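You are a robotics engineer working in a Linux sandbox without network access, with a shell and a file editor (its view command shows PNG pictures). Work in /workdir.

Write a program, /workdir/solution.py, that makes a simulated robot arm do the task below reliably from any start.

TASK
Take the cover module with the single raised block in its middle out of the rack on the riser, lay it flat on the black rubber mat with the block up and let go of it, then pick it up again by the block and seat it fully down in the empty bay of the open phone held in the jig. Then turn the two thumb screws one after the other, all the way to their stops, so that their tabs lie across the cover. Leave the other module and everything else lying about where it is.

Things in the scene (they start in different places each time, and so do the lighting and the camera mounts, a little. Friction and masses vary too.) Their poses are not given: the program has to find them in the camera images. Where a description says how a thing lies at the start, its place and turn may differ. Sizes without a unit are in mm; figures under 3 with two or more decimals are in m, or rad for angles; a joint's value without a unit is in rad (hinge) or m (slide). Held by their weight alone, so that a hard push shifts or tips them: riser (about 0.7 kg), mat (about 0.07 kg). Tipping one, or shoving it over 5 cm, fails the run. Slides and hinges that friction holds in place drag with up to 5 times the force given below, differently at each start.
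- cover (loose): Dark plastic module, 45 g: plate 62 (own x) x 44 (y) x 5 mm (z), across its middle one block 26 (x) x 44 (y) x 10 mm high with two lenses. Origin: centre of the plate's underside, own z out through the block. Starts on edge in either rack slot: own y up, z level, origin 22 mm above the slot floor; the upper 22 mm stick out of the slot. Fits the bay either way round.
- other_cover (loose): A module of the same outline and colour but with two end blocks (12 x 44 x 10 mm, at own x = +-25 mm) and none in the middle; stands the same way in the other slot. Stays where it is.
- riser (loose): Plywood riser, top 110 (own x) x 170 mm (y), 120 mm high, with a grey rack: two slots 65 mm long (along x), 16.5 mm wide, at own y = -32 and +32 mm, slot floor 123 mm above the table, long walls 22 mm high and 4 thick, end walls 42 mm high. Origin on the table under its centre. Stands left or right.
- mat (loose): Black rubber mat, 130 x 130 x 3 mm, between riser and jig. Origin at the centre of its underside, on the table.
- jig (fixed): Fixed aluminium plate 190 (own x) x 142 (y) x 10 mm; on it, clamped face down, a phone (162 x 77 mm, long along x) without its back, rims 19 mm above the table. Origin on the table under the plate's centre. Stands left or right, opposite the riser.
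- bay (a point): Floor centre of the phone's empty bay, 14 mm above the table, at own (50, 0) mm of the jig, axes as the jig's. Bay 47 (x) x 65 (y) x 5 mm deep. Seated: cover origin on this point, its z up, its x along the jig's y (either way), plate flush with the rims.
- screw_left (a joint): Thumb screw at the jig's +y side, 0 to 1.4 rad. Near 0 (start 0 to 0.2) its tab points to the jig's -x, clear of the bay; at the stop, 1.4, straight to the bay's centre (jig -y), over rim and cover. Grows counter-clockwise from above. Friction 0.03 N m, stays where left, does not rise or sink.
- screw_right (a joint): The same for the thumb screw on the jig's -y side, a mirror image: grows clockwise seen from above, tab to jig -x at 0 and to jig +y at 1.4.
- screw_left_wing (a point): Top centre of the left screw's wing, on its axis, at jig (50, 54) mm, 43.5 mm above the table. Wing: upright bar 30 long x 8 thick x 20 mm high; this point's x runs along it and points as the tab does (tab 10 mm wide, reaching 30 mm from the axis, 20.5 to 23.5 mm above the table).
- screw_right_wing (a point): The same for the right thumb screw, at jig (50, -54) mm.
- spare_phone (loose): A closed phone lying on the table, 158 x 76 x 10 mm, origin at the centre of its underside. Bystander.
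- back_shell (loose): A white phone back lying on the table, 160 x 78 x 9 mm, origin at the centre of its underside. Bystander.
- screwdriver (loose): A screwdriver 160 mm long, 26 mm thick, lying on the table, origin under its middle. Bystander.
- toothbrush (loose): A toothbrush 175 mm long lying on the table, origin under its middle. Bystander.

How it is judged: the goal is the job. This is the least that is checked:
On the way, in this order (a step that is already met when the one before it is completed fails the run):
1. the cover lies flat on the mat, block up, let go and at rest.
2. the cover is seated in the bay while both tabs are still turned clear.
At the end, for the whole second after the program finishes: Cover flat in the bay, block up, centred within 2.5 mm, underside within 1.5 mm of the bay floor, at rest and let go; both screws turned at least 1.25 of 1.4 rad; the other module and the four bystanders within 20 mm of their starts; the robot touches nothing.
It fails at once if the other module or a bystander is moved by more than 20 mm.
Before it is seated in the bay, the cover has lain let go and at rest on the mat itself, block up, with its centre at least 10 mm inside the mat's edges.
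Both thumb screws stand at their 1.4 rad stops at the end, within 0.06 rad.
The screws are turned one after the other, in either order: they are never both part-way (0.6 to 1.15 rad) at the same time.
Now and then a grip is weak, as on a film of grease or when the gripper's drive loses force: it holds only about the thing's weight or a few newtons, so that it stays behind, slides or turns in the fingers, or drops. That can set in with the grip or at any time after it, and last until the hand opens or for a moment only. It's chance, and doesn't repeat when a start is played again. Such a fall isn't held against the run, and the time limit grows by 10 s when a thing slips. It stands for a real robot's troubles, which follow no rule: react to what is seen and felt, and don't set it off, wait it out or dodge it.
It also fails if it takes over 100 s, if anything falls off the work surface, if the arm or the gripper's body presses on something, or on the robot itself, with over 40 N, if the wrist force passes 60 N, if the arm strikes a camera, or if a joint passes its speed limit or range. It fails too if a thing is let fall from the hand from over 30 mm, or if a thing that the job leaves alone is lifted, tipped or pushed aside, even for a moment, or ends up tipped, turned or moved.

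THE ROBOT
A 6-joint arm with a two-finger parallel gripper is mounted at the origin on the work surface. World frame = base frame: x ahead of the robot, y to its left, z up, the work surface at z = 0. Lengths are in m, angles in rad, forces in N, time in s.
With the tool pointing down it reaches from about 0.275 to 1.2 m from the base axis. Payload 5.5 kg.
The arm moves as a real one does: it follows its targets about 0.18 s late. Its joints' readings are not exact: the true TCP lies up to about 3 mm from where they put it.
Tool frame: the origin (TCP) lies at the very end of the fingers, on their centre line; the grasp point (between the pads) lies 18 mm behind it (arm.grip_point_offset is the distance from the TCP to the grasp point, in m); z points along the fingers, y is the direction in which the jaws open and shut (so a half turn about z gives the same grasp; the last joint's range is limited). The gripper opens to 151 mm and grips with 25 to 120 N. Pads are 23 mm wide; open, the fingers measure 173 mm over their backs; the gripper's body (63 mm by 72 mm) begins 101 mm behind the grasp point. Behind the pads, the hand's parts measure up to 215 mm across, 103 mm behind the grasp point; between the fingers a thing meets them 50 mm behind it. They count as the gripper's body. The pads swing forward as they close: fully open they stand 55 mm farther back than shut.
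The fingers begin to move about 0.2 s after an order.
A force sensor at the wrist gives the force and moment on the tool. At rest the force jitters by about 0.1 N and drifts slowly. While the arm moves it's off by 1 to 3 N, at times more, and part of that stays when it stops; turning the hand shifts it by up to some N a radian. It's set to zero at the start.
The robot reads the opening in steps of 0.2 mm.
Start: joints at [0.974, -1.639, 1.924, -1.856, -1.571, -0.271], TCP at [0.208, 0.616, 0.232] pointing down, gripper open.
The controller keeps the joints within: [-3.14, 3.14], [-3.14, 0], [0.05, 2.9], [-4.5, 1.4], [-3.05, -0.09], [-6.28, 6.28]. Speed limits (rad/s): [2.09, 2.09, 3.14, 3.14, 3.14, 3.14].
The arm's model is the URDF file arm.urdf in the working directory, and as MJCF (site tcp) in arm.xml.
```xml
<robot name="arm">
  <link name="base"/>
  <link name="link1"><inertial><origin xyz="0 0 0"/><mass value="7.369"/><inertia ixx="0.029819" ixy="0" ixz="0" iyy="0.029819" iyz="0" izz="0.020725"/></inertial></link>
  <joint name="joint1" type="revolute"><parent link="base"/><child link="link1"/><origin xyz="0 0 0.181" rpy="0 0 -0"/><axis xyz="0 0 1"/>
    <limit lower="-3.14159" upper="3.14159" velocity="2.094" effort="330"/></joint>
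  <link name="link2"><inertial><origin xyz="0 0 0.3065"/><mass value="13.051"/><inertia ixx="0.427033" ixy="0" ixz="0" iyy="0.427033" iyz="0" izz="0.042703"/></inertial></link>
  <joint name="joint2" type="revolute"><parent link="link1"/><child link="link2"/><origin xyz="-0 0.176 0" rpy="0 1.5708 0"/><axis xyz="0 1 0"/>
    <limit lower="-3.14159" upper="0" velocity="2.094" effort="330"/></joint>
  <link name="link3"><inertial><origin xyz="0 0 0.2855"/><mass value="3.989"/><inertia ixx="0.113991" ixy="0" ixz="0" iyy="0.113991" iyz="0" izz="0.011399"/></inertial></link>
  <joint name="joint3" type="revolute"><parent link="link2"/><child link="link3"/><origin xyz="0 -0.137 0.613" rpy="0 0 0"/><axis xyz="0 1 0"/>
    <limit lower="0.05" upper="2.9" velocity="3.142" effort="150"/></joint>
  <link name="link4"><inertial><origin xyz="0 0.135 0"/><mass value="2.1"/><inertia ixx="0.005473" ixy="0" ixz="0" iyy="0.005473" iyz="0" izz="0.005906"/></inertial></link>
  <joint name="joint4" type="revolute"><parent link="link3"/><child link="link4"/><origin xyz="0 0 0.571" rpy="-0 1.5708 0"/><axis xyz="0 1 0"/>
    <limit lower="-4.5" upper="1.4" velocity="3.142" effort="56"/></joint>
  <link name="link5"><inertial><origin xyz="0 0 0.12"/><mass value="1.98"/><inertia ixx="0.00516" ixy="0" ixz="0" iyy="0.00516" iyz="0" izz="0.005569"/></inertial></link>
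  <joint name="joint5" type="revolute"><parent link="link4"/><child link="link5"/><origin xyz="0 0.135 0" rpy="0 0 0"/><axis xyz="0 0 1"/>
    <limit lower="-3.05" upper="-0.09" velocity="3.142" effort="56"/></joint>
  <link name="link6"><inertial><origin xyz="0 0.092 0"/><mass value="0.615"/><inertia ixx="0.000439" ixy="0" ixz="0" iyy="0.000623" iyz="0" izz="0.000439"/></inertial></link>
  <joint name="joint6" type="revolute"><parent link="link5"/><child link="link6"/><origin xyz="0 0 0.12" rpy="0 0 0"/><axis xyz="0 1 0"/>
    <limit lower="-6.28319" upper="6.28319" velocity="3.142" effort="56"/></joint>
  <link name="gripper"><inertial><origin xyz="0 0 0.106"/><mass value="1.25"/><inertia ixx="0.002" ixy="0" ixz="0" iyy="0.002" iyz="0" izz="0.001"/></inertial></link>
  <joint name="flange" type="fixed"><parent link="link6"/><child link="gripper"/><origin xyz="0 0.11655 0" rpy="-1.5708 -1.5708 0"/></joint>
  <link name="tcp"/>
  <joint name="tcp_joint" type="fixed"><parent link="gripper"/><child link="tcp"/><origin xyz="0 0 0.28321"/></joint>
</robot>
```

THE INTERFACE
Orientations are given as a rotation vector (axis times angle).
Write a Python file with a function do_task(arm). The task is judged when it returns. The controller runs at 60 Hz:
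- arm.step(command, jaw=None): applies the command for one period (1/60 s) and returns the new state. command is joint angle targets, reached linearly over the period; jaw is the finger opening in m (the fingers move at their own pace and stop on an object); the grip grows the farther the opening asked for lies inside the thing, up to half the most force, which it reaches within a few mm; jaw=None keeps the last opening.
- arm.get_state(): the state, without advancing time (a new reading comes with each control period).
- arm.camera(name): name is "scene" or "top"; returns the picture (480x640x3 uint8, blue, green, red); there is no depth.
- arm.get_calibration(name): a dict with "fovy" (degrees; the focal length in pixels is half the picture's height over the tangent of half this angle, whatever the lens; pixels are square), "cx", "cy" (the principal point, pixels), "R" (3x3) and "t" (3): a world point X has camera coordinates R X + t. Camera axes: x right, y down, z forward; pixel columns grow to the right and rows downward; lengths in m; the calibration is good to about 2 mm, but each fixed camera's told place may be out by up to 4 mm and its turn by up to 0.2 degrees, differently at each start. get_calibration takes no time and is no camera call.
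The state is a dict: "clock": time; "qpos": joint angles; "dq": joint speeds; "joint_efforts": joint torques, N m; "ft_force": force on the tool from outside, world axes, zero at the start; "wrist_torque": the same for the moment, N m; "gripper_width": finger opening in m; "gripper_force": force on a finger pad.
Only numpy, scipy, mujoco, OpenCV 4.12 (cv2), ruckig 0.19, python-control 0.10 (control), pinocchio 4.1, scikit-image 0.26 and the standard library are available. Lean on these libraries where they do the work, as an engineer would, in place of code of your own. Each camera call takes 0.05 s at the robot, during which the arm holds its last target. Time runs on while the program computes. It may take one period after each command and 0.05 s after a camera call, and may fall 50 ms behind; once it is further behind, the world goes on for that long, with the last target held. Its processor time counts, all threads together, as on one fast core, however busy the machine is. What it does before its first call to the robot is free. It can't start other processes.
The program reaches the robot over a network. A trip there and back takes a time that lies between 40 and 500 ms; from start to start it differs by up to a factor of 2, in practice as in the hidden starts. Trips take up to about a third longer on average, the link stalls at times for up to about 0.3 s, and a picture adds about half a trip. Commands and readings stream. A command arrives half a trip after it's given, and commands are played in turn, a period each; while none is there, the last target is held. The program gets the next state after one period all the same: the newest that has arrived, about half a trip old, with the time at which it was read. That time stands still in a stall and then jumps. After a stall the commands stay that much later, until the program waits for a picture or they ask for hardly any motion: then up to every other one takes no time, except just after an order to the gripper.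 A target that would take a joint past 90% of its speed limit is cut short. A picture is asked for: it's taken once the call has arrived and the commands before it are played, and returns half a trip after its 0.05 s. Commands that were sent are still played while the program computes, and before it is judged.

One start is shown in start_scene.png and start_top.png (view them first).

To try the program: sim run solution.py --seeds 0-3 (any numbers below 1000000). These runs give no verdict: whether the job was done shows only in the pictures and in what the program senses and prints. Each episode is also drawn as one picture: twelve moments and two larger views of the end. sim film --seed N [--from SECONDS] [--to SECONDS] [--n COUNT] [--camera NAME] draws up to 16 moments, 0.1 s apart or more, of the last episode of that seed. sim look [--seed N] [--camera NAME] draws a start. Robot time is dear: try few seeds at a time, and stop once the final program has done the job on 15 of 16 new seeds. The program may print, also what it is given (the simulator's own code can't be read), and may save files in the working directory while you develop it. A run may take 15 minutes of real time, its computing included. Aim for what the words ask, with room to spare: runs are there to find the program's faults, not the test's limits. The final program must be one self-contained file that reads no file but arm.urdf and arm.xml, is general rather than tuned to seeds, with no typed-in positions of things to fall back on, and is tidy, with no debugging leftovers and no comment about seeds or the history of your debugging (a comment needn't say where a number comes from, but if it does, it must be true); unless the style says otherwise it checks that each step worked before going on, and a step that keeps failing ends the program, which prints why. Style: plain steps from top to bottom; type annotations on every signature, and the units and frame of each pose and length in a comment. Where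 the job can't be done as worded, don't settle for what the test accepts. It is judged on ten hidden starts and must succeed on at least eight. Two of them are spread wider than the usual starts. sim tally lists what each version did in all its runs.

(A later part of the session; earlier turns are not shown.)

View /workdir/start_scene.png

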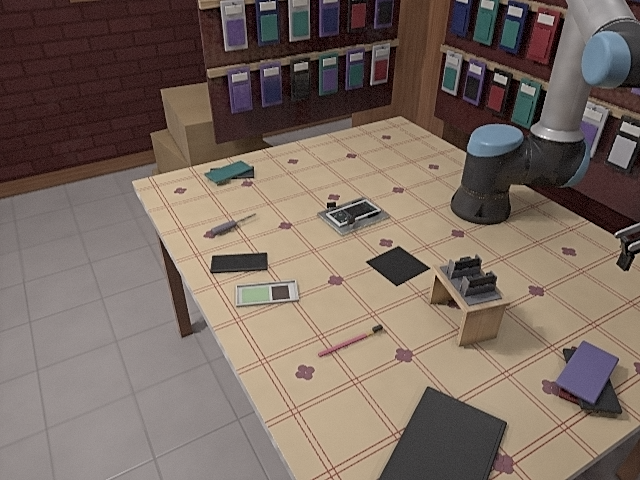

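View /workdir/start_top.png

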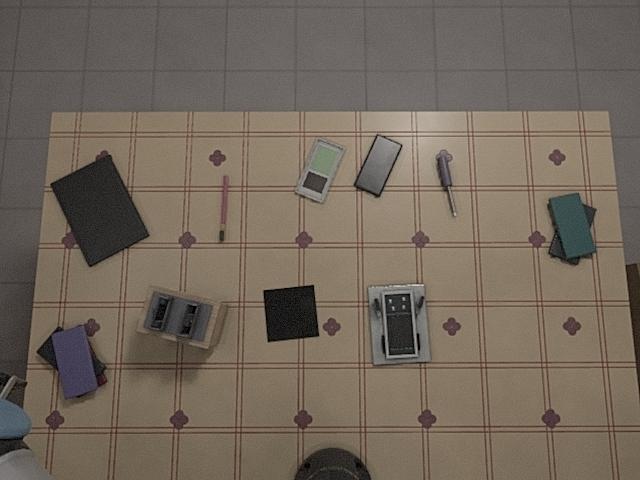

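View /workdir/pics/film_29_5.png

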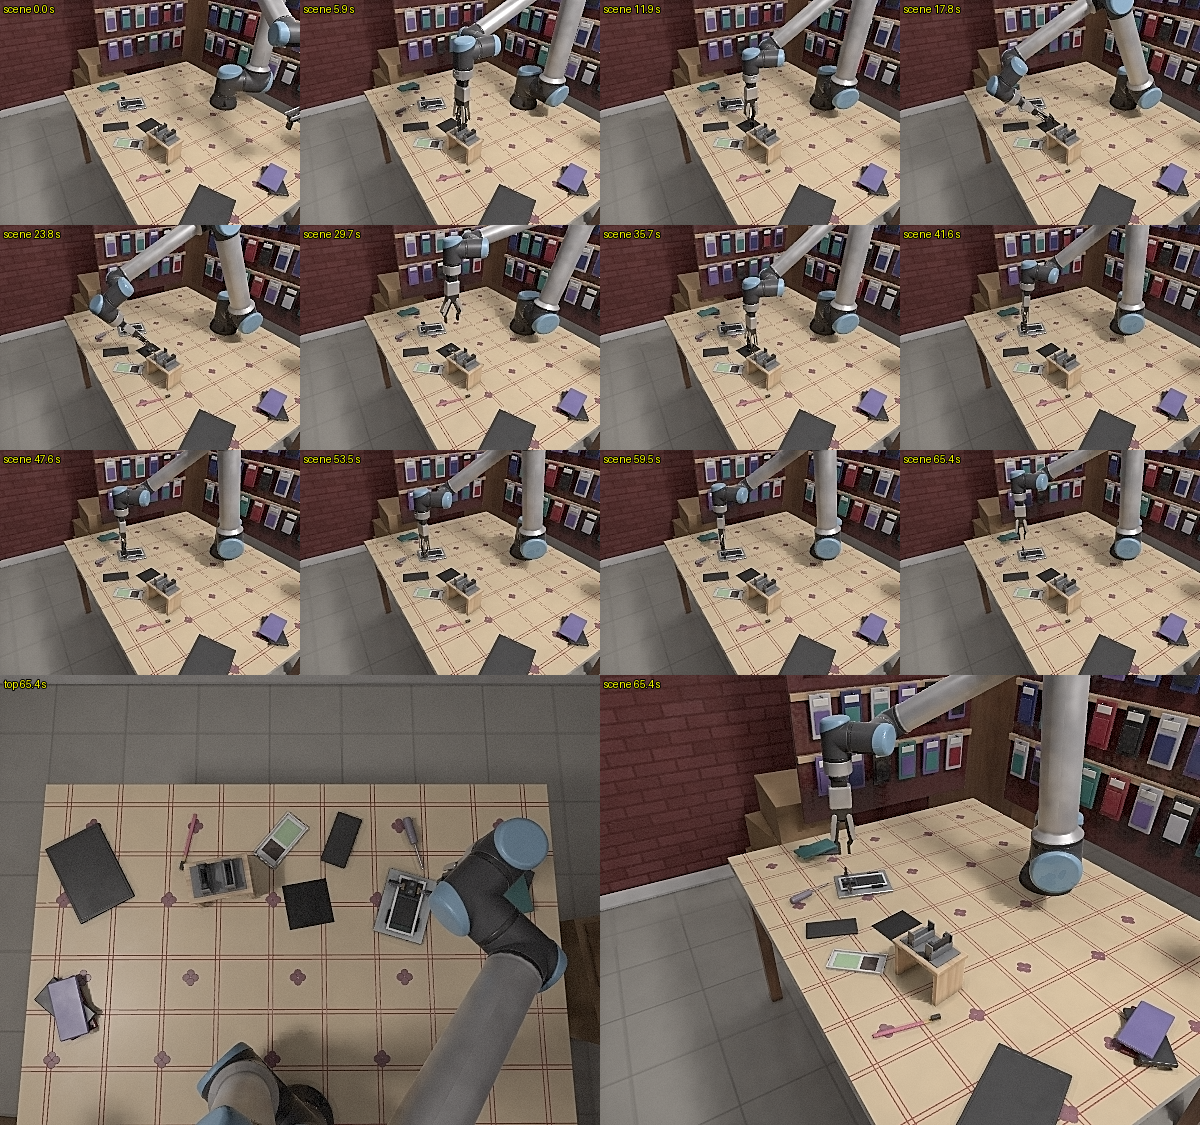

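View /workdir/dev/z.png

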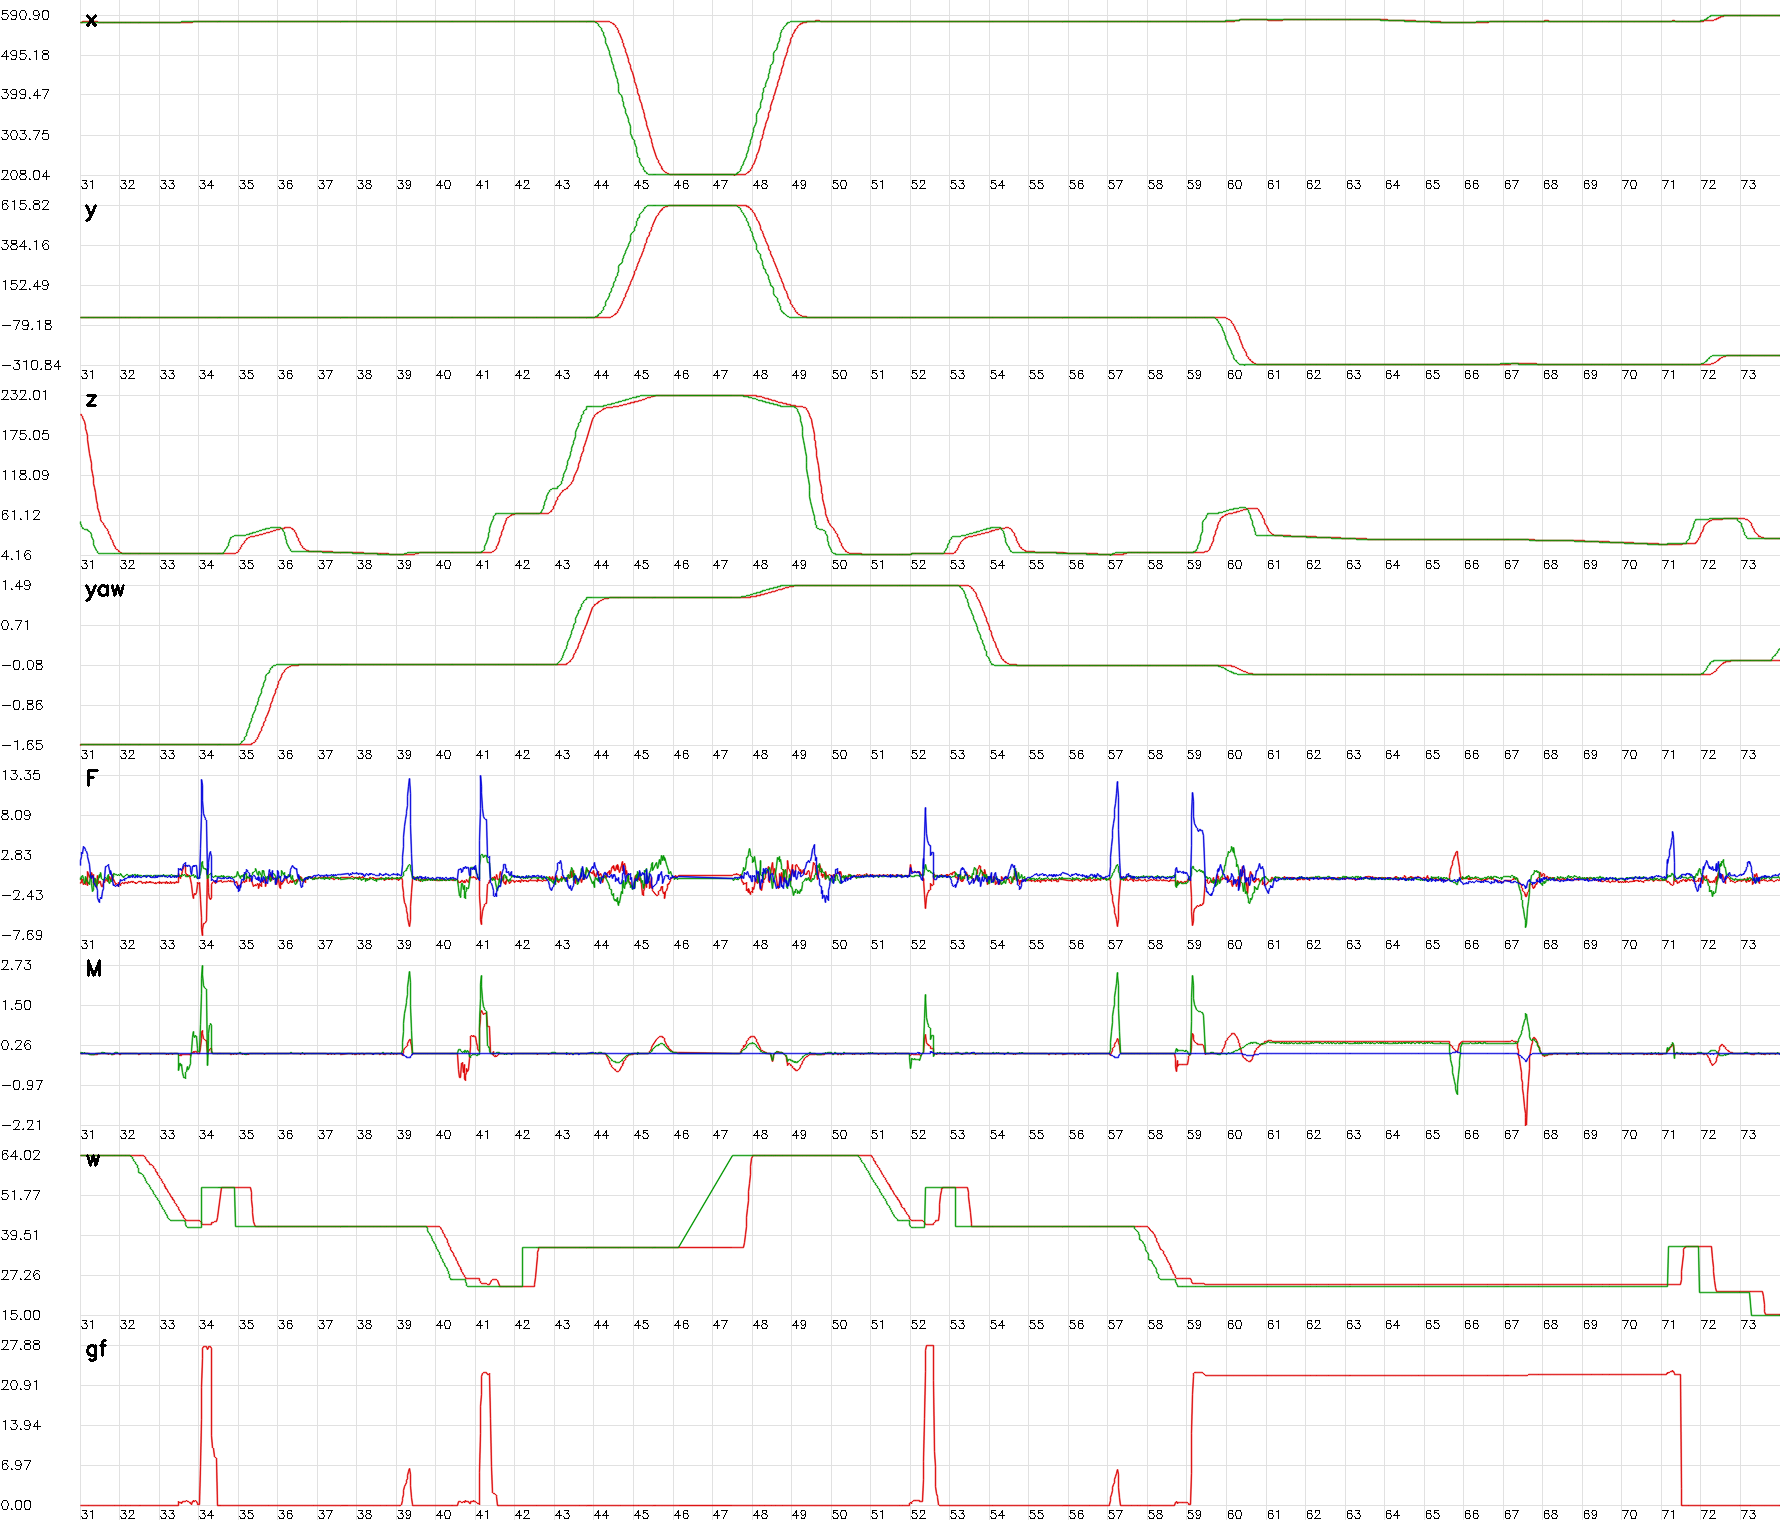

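```bash
cd /workdir; cat > dev/dist.py <<'E'
import pickle,numpy as np,cv2
from scipy.optimize import minimize_scalar,minimize
# straight, axis-parallel table lines give sharp row/column profiles only with the right lens model
def score(red,c,k,cam):
    f=240/np.tan(np.radians(c['fovy'])/2)
    X,Y=np.meshgrid(np.arange(0.15,0.98,.0015),np.arange(-.68,.68,.0015),indexing='ij')
    a=k[1]; X,Y=X*np.cos(a)-Y*np.sin(a),X*np.sin(a)+Y*np.cos(a)
    P=np.stack([X,Y,0*X],-1)@c['R'].T+c['t']; p=P[...,:2]/P[...,2:]; p=p*(1+k[0]*(p**2).sum(-1,keepdims=True))
    w=cv2.remap(red,(f*p[...,0]+c['cx']).astype('f4'),(f*p[...,1]+c['cy']).astype('f4'),cv2.INTER_CUBIC)
    return -(w.mean(0).var()+w.mean(1).var())*1e4
for cam in('top','scene'):
  for s in range(8):
    d=pickle.load(open(f'data/s{s}.pkl','rb')); im=np.log(np.mean(d[cam],0).astype('f4')+20)[...,1]
    red=np.clip(cv2.GaussianBlur(im,(0,0),2.5)-cv2.GaussianBlur(im,(0,0),.8),-.04,.08)
    k0=min(np.arange(-.2,.11,.02),key=lambda k:score(red,d['cal'][cam],[k,0],cam))
    r=minimize(lambda k:score(red,d['cal'][cam],k,cam),[k0,0],method='Nelder-Mead',options=dict(initial_simplex=[[k0,0],[k0+.01,0],[k0,.002]],xatol=1e-3,fatol=1e-2))
    print(cam,s,r.x.round(4),round(r.fun,2),round(score(red,d['cal'][cam],[0,0],cam),2),d['cal'][cam]['fovy'])
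E
python dev/dist.py
python - <<'E'
import sys; sys.path.insert(0,'/workdir/dev')
from plot import *
for s in (2,3,4,5):
    L=load(s); n=12; v=(L['p'][n:,:3]-L['p'][:-n,:3])/np.maximum(L['t'][n:]-L['t'][:-n],.05)[:,None]; sp=np.linalg.norm(v,axis=1)
    df=np.abs(L['f'][n:]-L['f'][:-n])[:,2]
    for lo,hi in((0,.5),(1,3),(3,7),(7,30),(30,200)):
        k=(sp>lo)&(sp<hi); print(s,lo,hi,k.sum(),np.percentile(df[k],[50,75,90]).round(2),end=' | ')
    print()
E
```

```text
top 0 [ 0.0072 -0.0024] -6.44 -5.68 52.71657908587131
top 1 [-0.0004  0.0003] -6.31 -6.3 52.71657908587131
top 2 [ 0.0039 -0.0013] -6.32 -6.08 52.71657908587131
top 3 [0.0051 0.0005] -6.29 -6.24 52.71657908587131
top 4 [ 0.0003 -0.0022] -6.32 -5.78 52.71657908587131
top 5 [-0.0007 -0.0027] -6.68 -5.81 52.71657908587131
top 6 [0.0085 0.0022] -6.56 -5.93 52.71657908587131
top 7 [0.009 0.002] -6.28 -5.78 52.71657908587131
scene 0 [0.0087 0.0006] -3.88 -3.84 51.151747388823324
scene 1 [0.0042 0.0009] -4.13 -4.08 51.151747388823324
scene 2 [-0.0057  0.0006] -4.57 -4.55 51.151747388823324
scene 3 [0.0026 0.0009] -4.45 -4.41 51.151747388823324
scene 4 [-0.0121  0.    ] -3.58 -3.57 51.151747388823324
scene 5 [-0.0067  0.0019] -4.5 -4.29 51.151747388823324
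scene 6 [0.0002 0.0036] -3.74 -3.2 51.151747388823324
scene 7 [-0.0091 -0.0013] -4.31 -4.22 51.151747388823324
2 0 0.5 1089 [0.13 0.41 1.  ] | 2 1 3 1040 [0.15 0.38 3.27] | 2 3 7 329 [0.2  0.5  4.24] | 2 7 30 428 [0.55 1.03 1.79] | 2 30 200 1050 [1.12 1.92 2.74] | 
3 0 0.5 766 [0.16 0.51 1.  ] | 3 1 3 831 [0.16 0.4  4.59] | 3 3 7 324 [0.21 0.61 1.56] | 3 7 30 311 [0.58 1.08 1.6 ] | 3 30 200 781 [1.15 2.04 2.9 ] | 
4 0 0.5 808 [0.17 0.51 1.12] | 4 1 3 820 [0.16 0.36 2.27] | 4 3 7 301 [0.25 0.73 2.96] | 4 7 30 353 [0.6  1.07 1.75] | 4 30 200 815 [1.03 1.81 2.6 ] | 
5 0 0.5 845 [0.18 0.49 0.99] | 5 1 3 863 [0.14 0.36 2.7 ] | 5 3 7 231 [0.34 0.73 3.57] | 5 7 30 318 [0.52 1.12 1.79] | 5 30 200 807 [1.1  1.88 2.81] |
```

```bash
cd /workdir; cat > dev/t4.py <<'E'
import sys,pickle; sys.path.insert(0,'dev')
from t3 import *
out=[]
def ov(v,p,shape,n=48):
    u=v.project(p[:3,3]).astype(int); im=np.dstack([v.picture[u[1]-n:u[1]+n,u[0]-n:u[0]+n,0]]*3); im=cv2.resize(((im-3.4)*110).clip(0,255).astype('u1'),None,fx=5,fy=5,interpolation=cv2.INTER_CUBIC)
    for bx in shape:
        c=bx.corners()[1::2]; q=(v.project(c@p[:3,:3].T+p[:3,3])-u+n+.5)*5; cv2.polylines(im,[cv2.convexHull(q.astype('i4'))],True,(0,0,255),1)
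    return im
for s in range(20):
    d=pickle.load(open(f'data/s{s}.pkl','rb')); V=[make_view(d[n][:2],d['cal'][n]) for n in('top','scene')]
    sc=survey(R(V)); j2=refine(V[1],sc.jig,JIG_SHAPE); j3=refine(V[0],sc.jig,JIG_SHAPE); 
    js=[refine(V[0],sc.jig@on_table(*o),JIG_SHAPE) for o in((.004,0,0),(-.004,0,.03),(0,.004,-.03),(0,-.004,0))]
    print(s,sc.layout,(sc.jig[:2,3]*1000).round(),'scene-top',((j2-sc.jig)[:2,3]*1000).round(1),round(yaw_of(j2)-yaw_of(sc.jig),3),'spread',(np.ptp([j[:2,3] for j in js+[sc.jig]],axis=0)*1000).round(1))
    if s in(1,4,5,13,14,18): out.append(np.hstack([ov(V[0],sc.jig,JIG_SHAPE),ov(V[1],j2,JIG_SHAPE)]))
cv2.imwrite('dev/z.png',np.vstack([np.hstack(out[i:i+2]) for i in(0,2,4)]))
E
OMP_NUM_THREADS=1 python dev/t4.py
```

View /workdir/dev/z.png

```text
0 (-1, -1) [ 475. -150.] scene-top [ 0.7 -0.3] 0.001 spread [0.9 1.6]
1 (1, -1) [501. 352.] scene-top [ 2.8 -2.5] 0.006 spread [1.3 3.5]
2 (1, -1) [ 527. -291.] scene-top [-0.6  3.4] 0.005 spread [2.5 2.6]
3 (-1, -1) [535. 232.] scene-top [0.6 2.6] 0.008 spread [1.3 3.7]
4 (1, -1) [ 445. -348.] scene-top [-1.  -3.4] 0.006 spread [1.8 3.2]
5 (-1, -1) [ 579. -308.] scene-top [ 3.3 -3.6] 0.002 spread [1.7 2.4]
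6 (1, -1) [ 597. -164.] scene-top [ 1.8 -1.7] -0.001 spread [1.5 0.9]
7 (-1, -1) [543. 341.] scene-top [1.5 2.7] 0.0 spread [3.2 2.6]
8 (-1, -1) [ 475. -273.] scene-top [ 1.  -2.5] -0.0 spread [1.  2.7]
9 (1, -1) [552. 278.] scene-top [-1.6 -1.1] 0.005 spread [1.1 4.6]
10 (1, -1) [ 457. -295.] scene-top [2.9 1.9] 0.004 spread [1.4 2.8]
11 (1, -1) [ 527. -195.] scene-top [ 2.4 -2.3] 0.014 spread [2.7 2.4]
12 (-1, -1) [499. 341.] scene-top [ 1.9 -1.5] 0.006 spread [1.1 2.4]
13 (1, -1) [501. 282.] scene-top [-0.7 -0.6] 0.004 spread [0.4 2.2]
14 (-1, -1) [569. 306.] scene-top [0.8 1.2] 0.006 spread [2.6 2.1]
15 (1, -1) [ 379. -254.] scene-top [-0.5  5.2] -0.016 spread [0.2 1.1]
16 (-1, -1) [508. 321.] scene-top [ 2.5 -0.3] -0.006 spread [2.  2.2]
17 (-1, -1) [ 398. -239.] scene-top [ 2.8 -1.6] 0.004 spread [0.2 1.5]
18 (1, -1) [465. 325.] scene-top [2.7 2.4] 0.006 spread [0.9 2.3]
19 (1, -1) [496. 178.] scene-top [-0.9  0.1] 0.003 spread [0.6 1.2]
```

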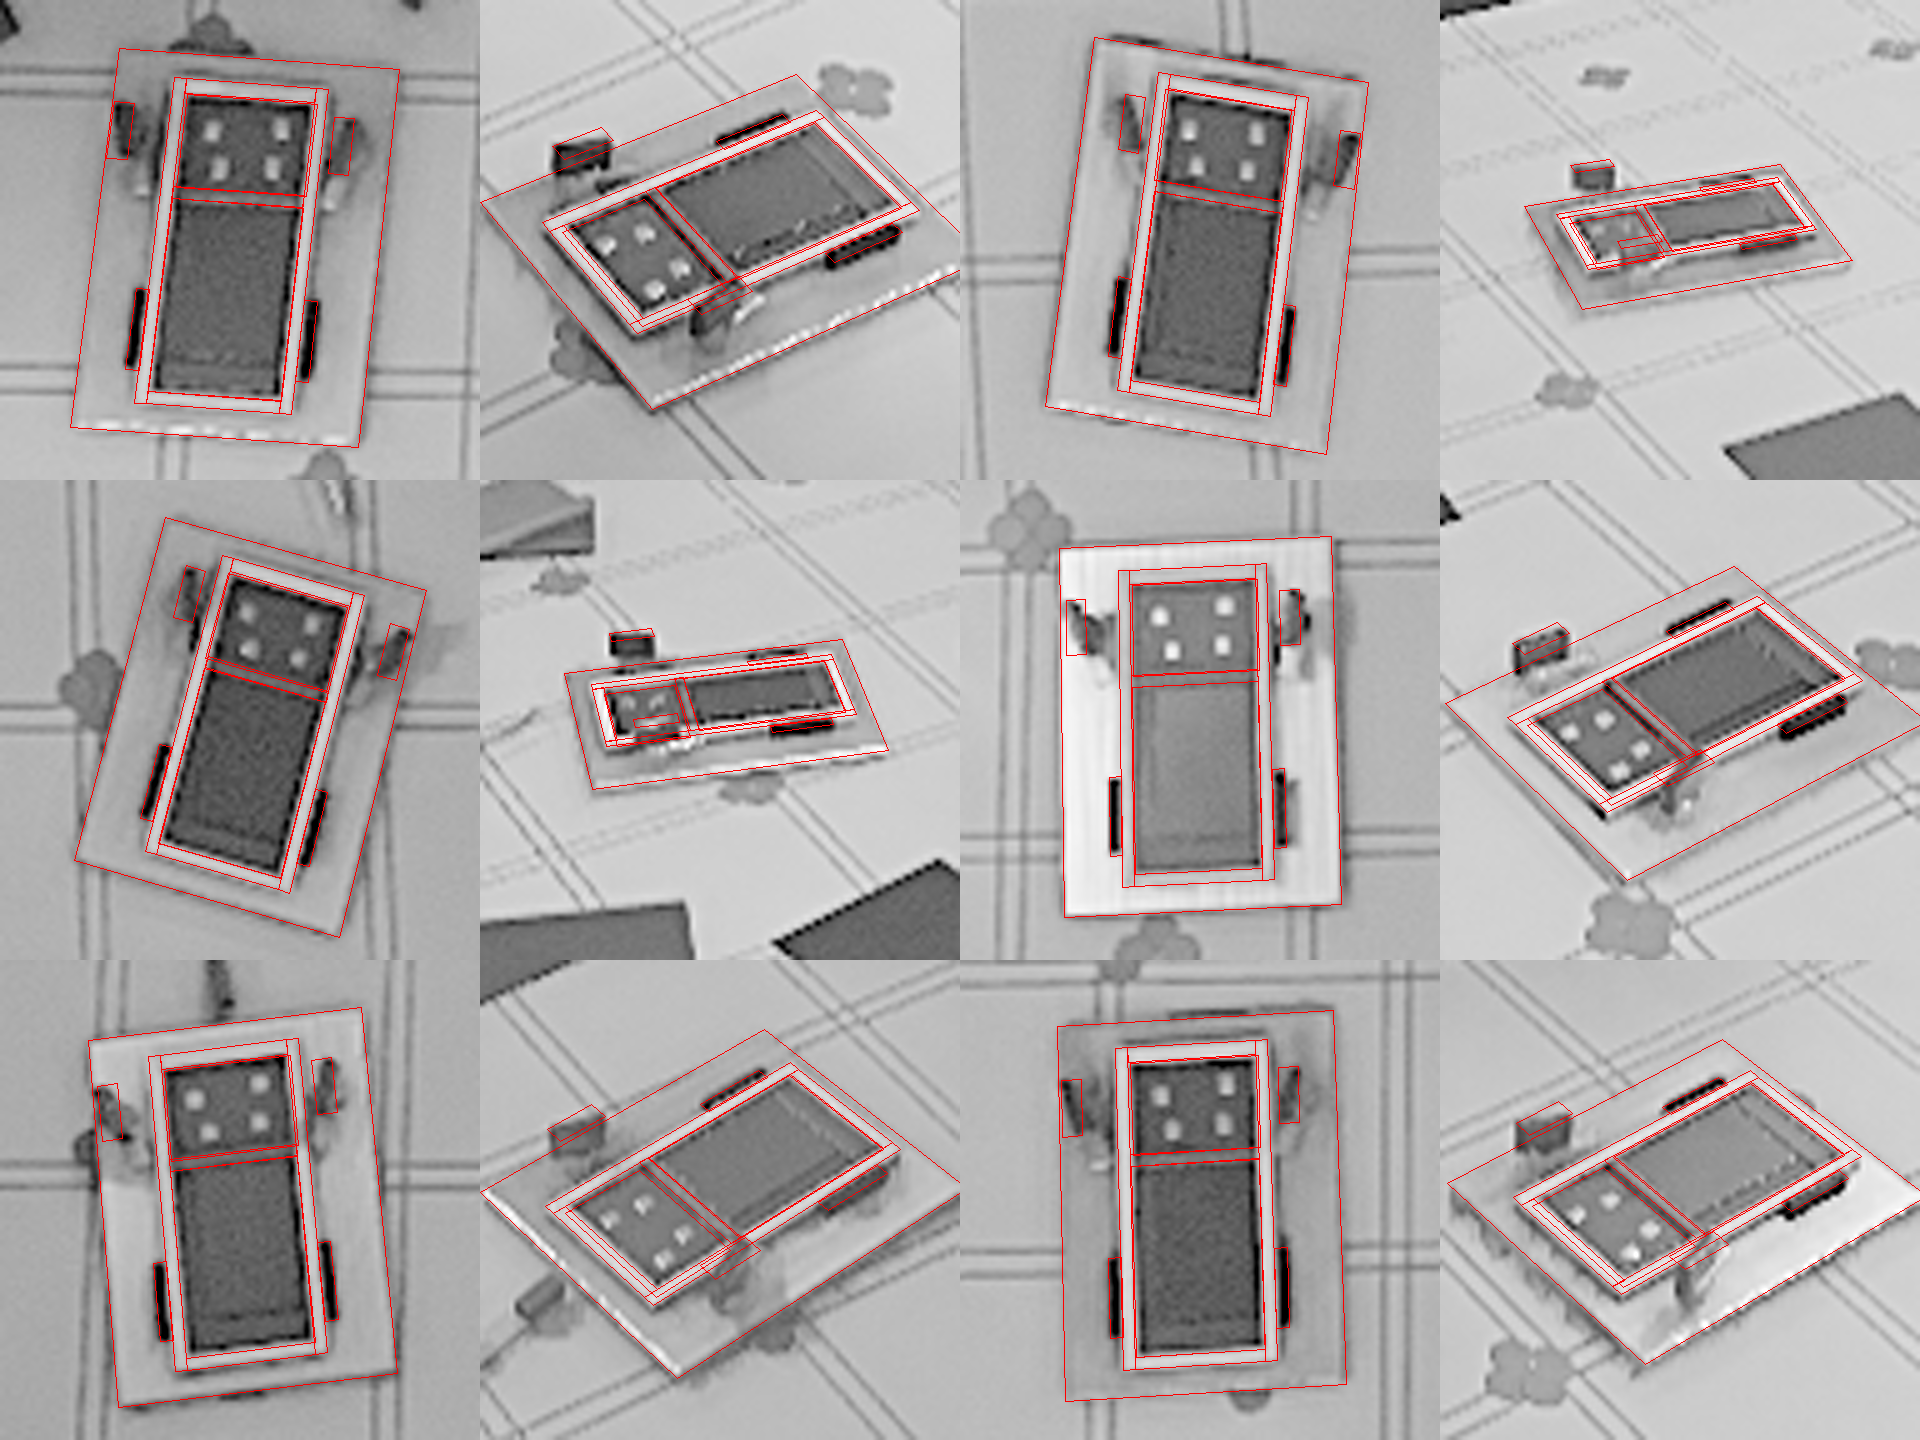

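```bash
cd /workdir; python - <<'E'
s=open('dev/p1_vision.py').read()
s=s.replace('''            drawn = basis @ np.linalg.solve(inside.T @ inside + 1e-3 * np.eye(basis.shape[2]), inside.T @ (seen * weight))
            error = seen - drawn[mask]
            weight[:] = (1 + (error ** 2).sum(1, keepdims=True) / 0.06 ** 2) ** -0.5
''','''            shading = np.linalg.solve(inside.T @ inside + RIDGE * np.eye(basis.shape[2]), inside.T)
            drawn = basis @ (shading @ (seen * weight))
            error = seen - drawn[mask]
''')
s=s.replace('''            jacobians.append(np.stack([(-(right * f[:, :1] + down * f[:, 1:]) * weight).ravel() for f in flows], 1))
            errors.append((error * weight).ravel())
''','''            changes = [-(right * flow[:, :1] + down * flow[:, 1:]) * weight for flow in flows]
            jacobians.append(np.stack([(change - inside @ (shading @ change)).ravel() for change in changes], 1))
            errors.append((error * weight).ravel())
            weight[:] = (1 + (error ** 2).sum(1, keepdims=True) / SCALE ** 2) ** -0.5
''')
s=s.replace("def fit(","RIDGE=float(os.environ.get('RIDGE',1e-3));SCALE=float(os.environ.get('SCALE',.06))\ndef fit(")
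open('dev/p1_try.py','w').write("import os\n"+s)
E
cat > dev/t5.py <<'E'
import sys,pickle
exec(''.join(open(f'dev/{p}.py').read() for p in('p0_head','p1_try','p2_robot','p3_scene')))
class R:
    def __init__(s,v): s.v=v
    def look(s,n): return s.v
SP=[];D=[];lay=''
for s in range(20):
    d=pickle.load(open(f'data/s{s}.pkl','rb')); V=[make_view(d[n][:2],d['cal'][n]) for n in('top','scene')]
    sc=survey(R(V)); j2=refine(V[1],sc.jig,JIG_SHAPE)
    js=[refine(V[0],sc.jig@on_table(*o),JIG_SHAPE) for o in((.004,0,0),(-.004,0,.03),(0,.004,-.03),(0,-.004,0))]
    SP.append(np.ptp([j[:2,3] for j in js+[sc.jig]],axis=0)*1000); D.append(np.r_[(j2-sc.jig)[:2,3]*1000,1000*(yaw_of(j2)-yaw_of(sc.jig))]); lay+={(1,-1):'R',(-1,-1):'L'}.get(sc.layout,'?')
    if s in(1,2,3,4,5): print(s,(sc.jig[:2,3]*1000).round(1),end=' ')
print('\n',SCALE,RIDGE,lay=='LRRLRLRLLRRRLRLRLLRR','spread',np.mean(SP,0).round(2),np.max(SP,0).round(2),'scene-top',np.mean(D,0).round(1),np.std(D,0).round(1))
E
export OMP_NUM_THREADS=1; (SCALE=.06 python dev/t5.py & SCALE=.15 python dev/t5.py & SCALE=.3 python dev/t5.py & SCALE=.15 RIDGE=.1 python dev/t5.py & wait)
```

```text
1 [501.7 351.7] 2 [ 527.2 -291.4] 3 [535.2 231.9] 4 [ 445.2 -348. ] 5 [ 579.3 -307.8] 
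 0.15 0.001 True spread [0.08 0.12] [0.3  0.33] scene-top [-0.1 -1.1  7.3] [1.5 2.6 4.4]
1 [501.7 351.7] 2 [ 527.2 -291.4] 3 [535.1 231.9] 4 [ 445.2 -348. ] 5 [ 579.3 -307.8] 
 0.06 0.001 True spread [0.25 0.35] [1.05 0.8 ] scene-top [ 0.  -1.2  8.3] [1.4 2.8 5.3]
1 [501.6 351.7] 2 [ 527.2 -291.4] 3 [535.2 231.9] 4 [ 445.2 -348. ] 5 [ 579.4 -307.8] 
 0.15 0.1 True spread [0.08 0.12] [0.22 0.44] scene-top [-0.1 -1.3  7.1] [1.6 1.9 4.4]
1 [501.7 351.7] 2 [ 527.2 -291.5] 3 [535.2 231.9] 4 [ 445.2 -348. ] 5 [ 579.4 -307.8] 
 0.3 0.001 True spread [0.04 0.06] [0.18 0.31] scene-top [-0.3 -1.3  6.5] [1.5 1.9 3.9]
```

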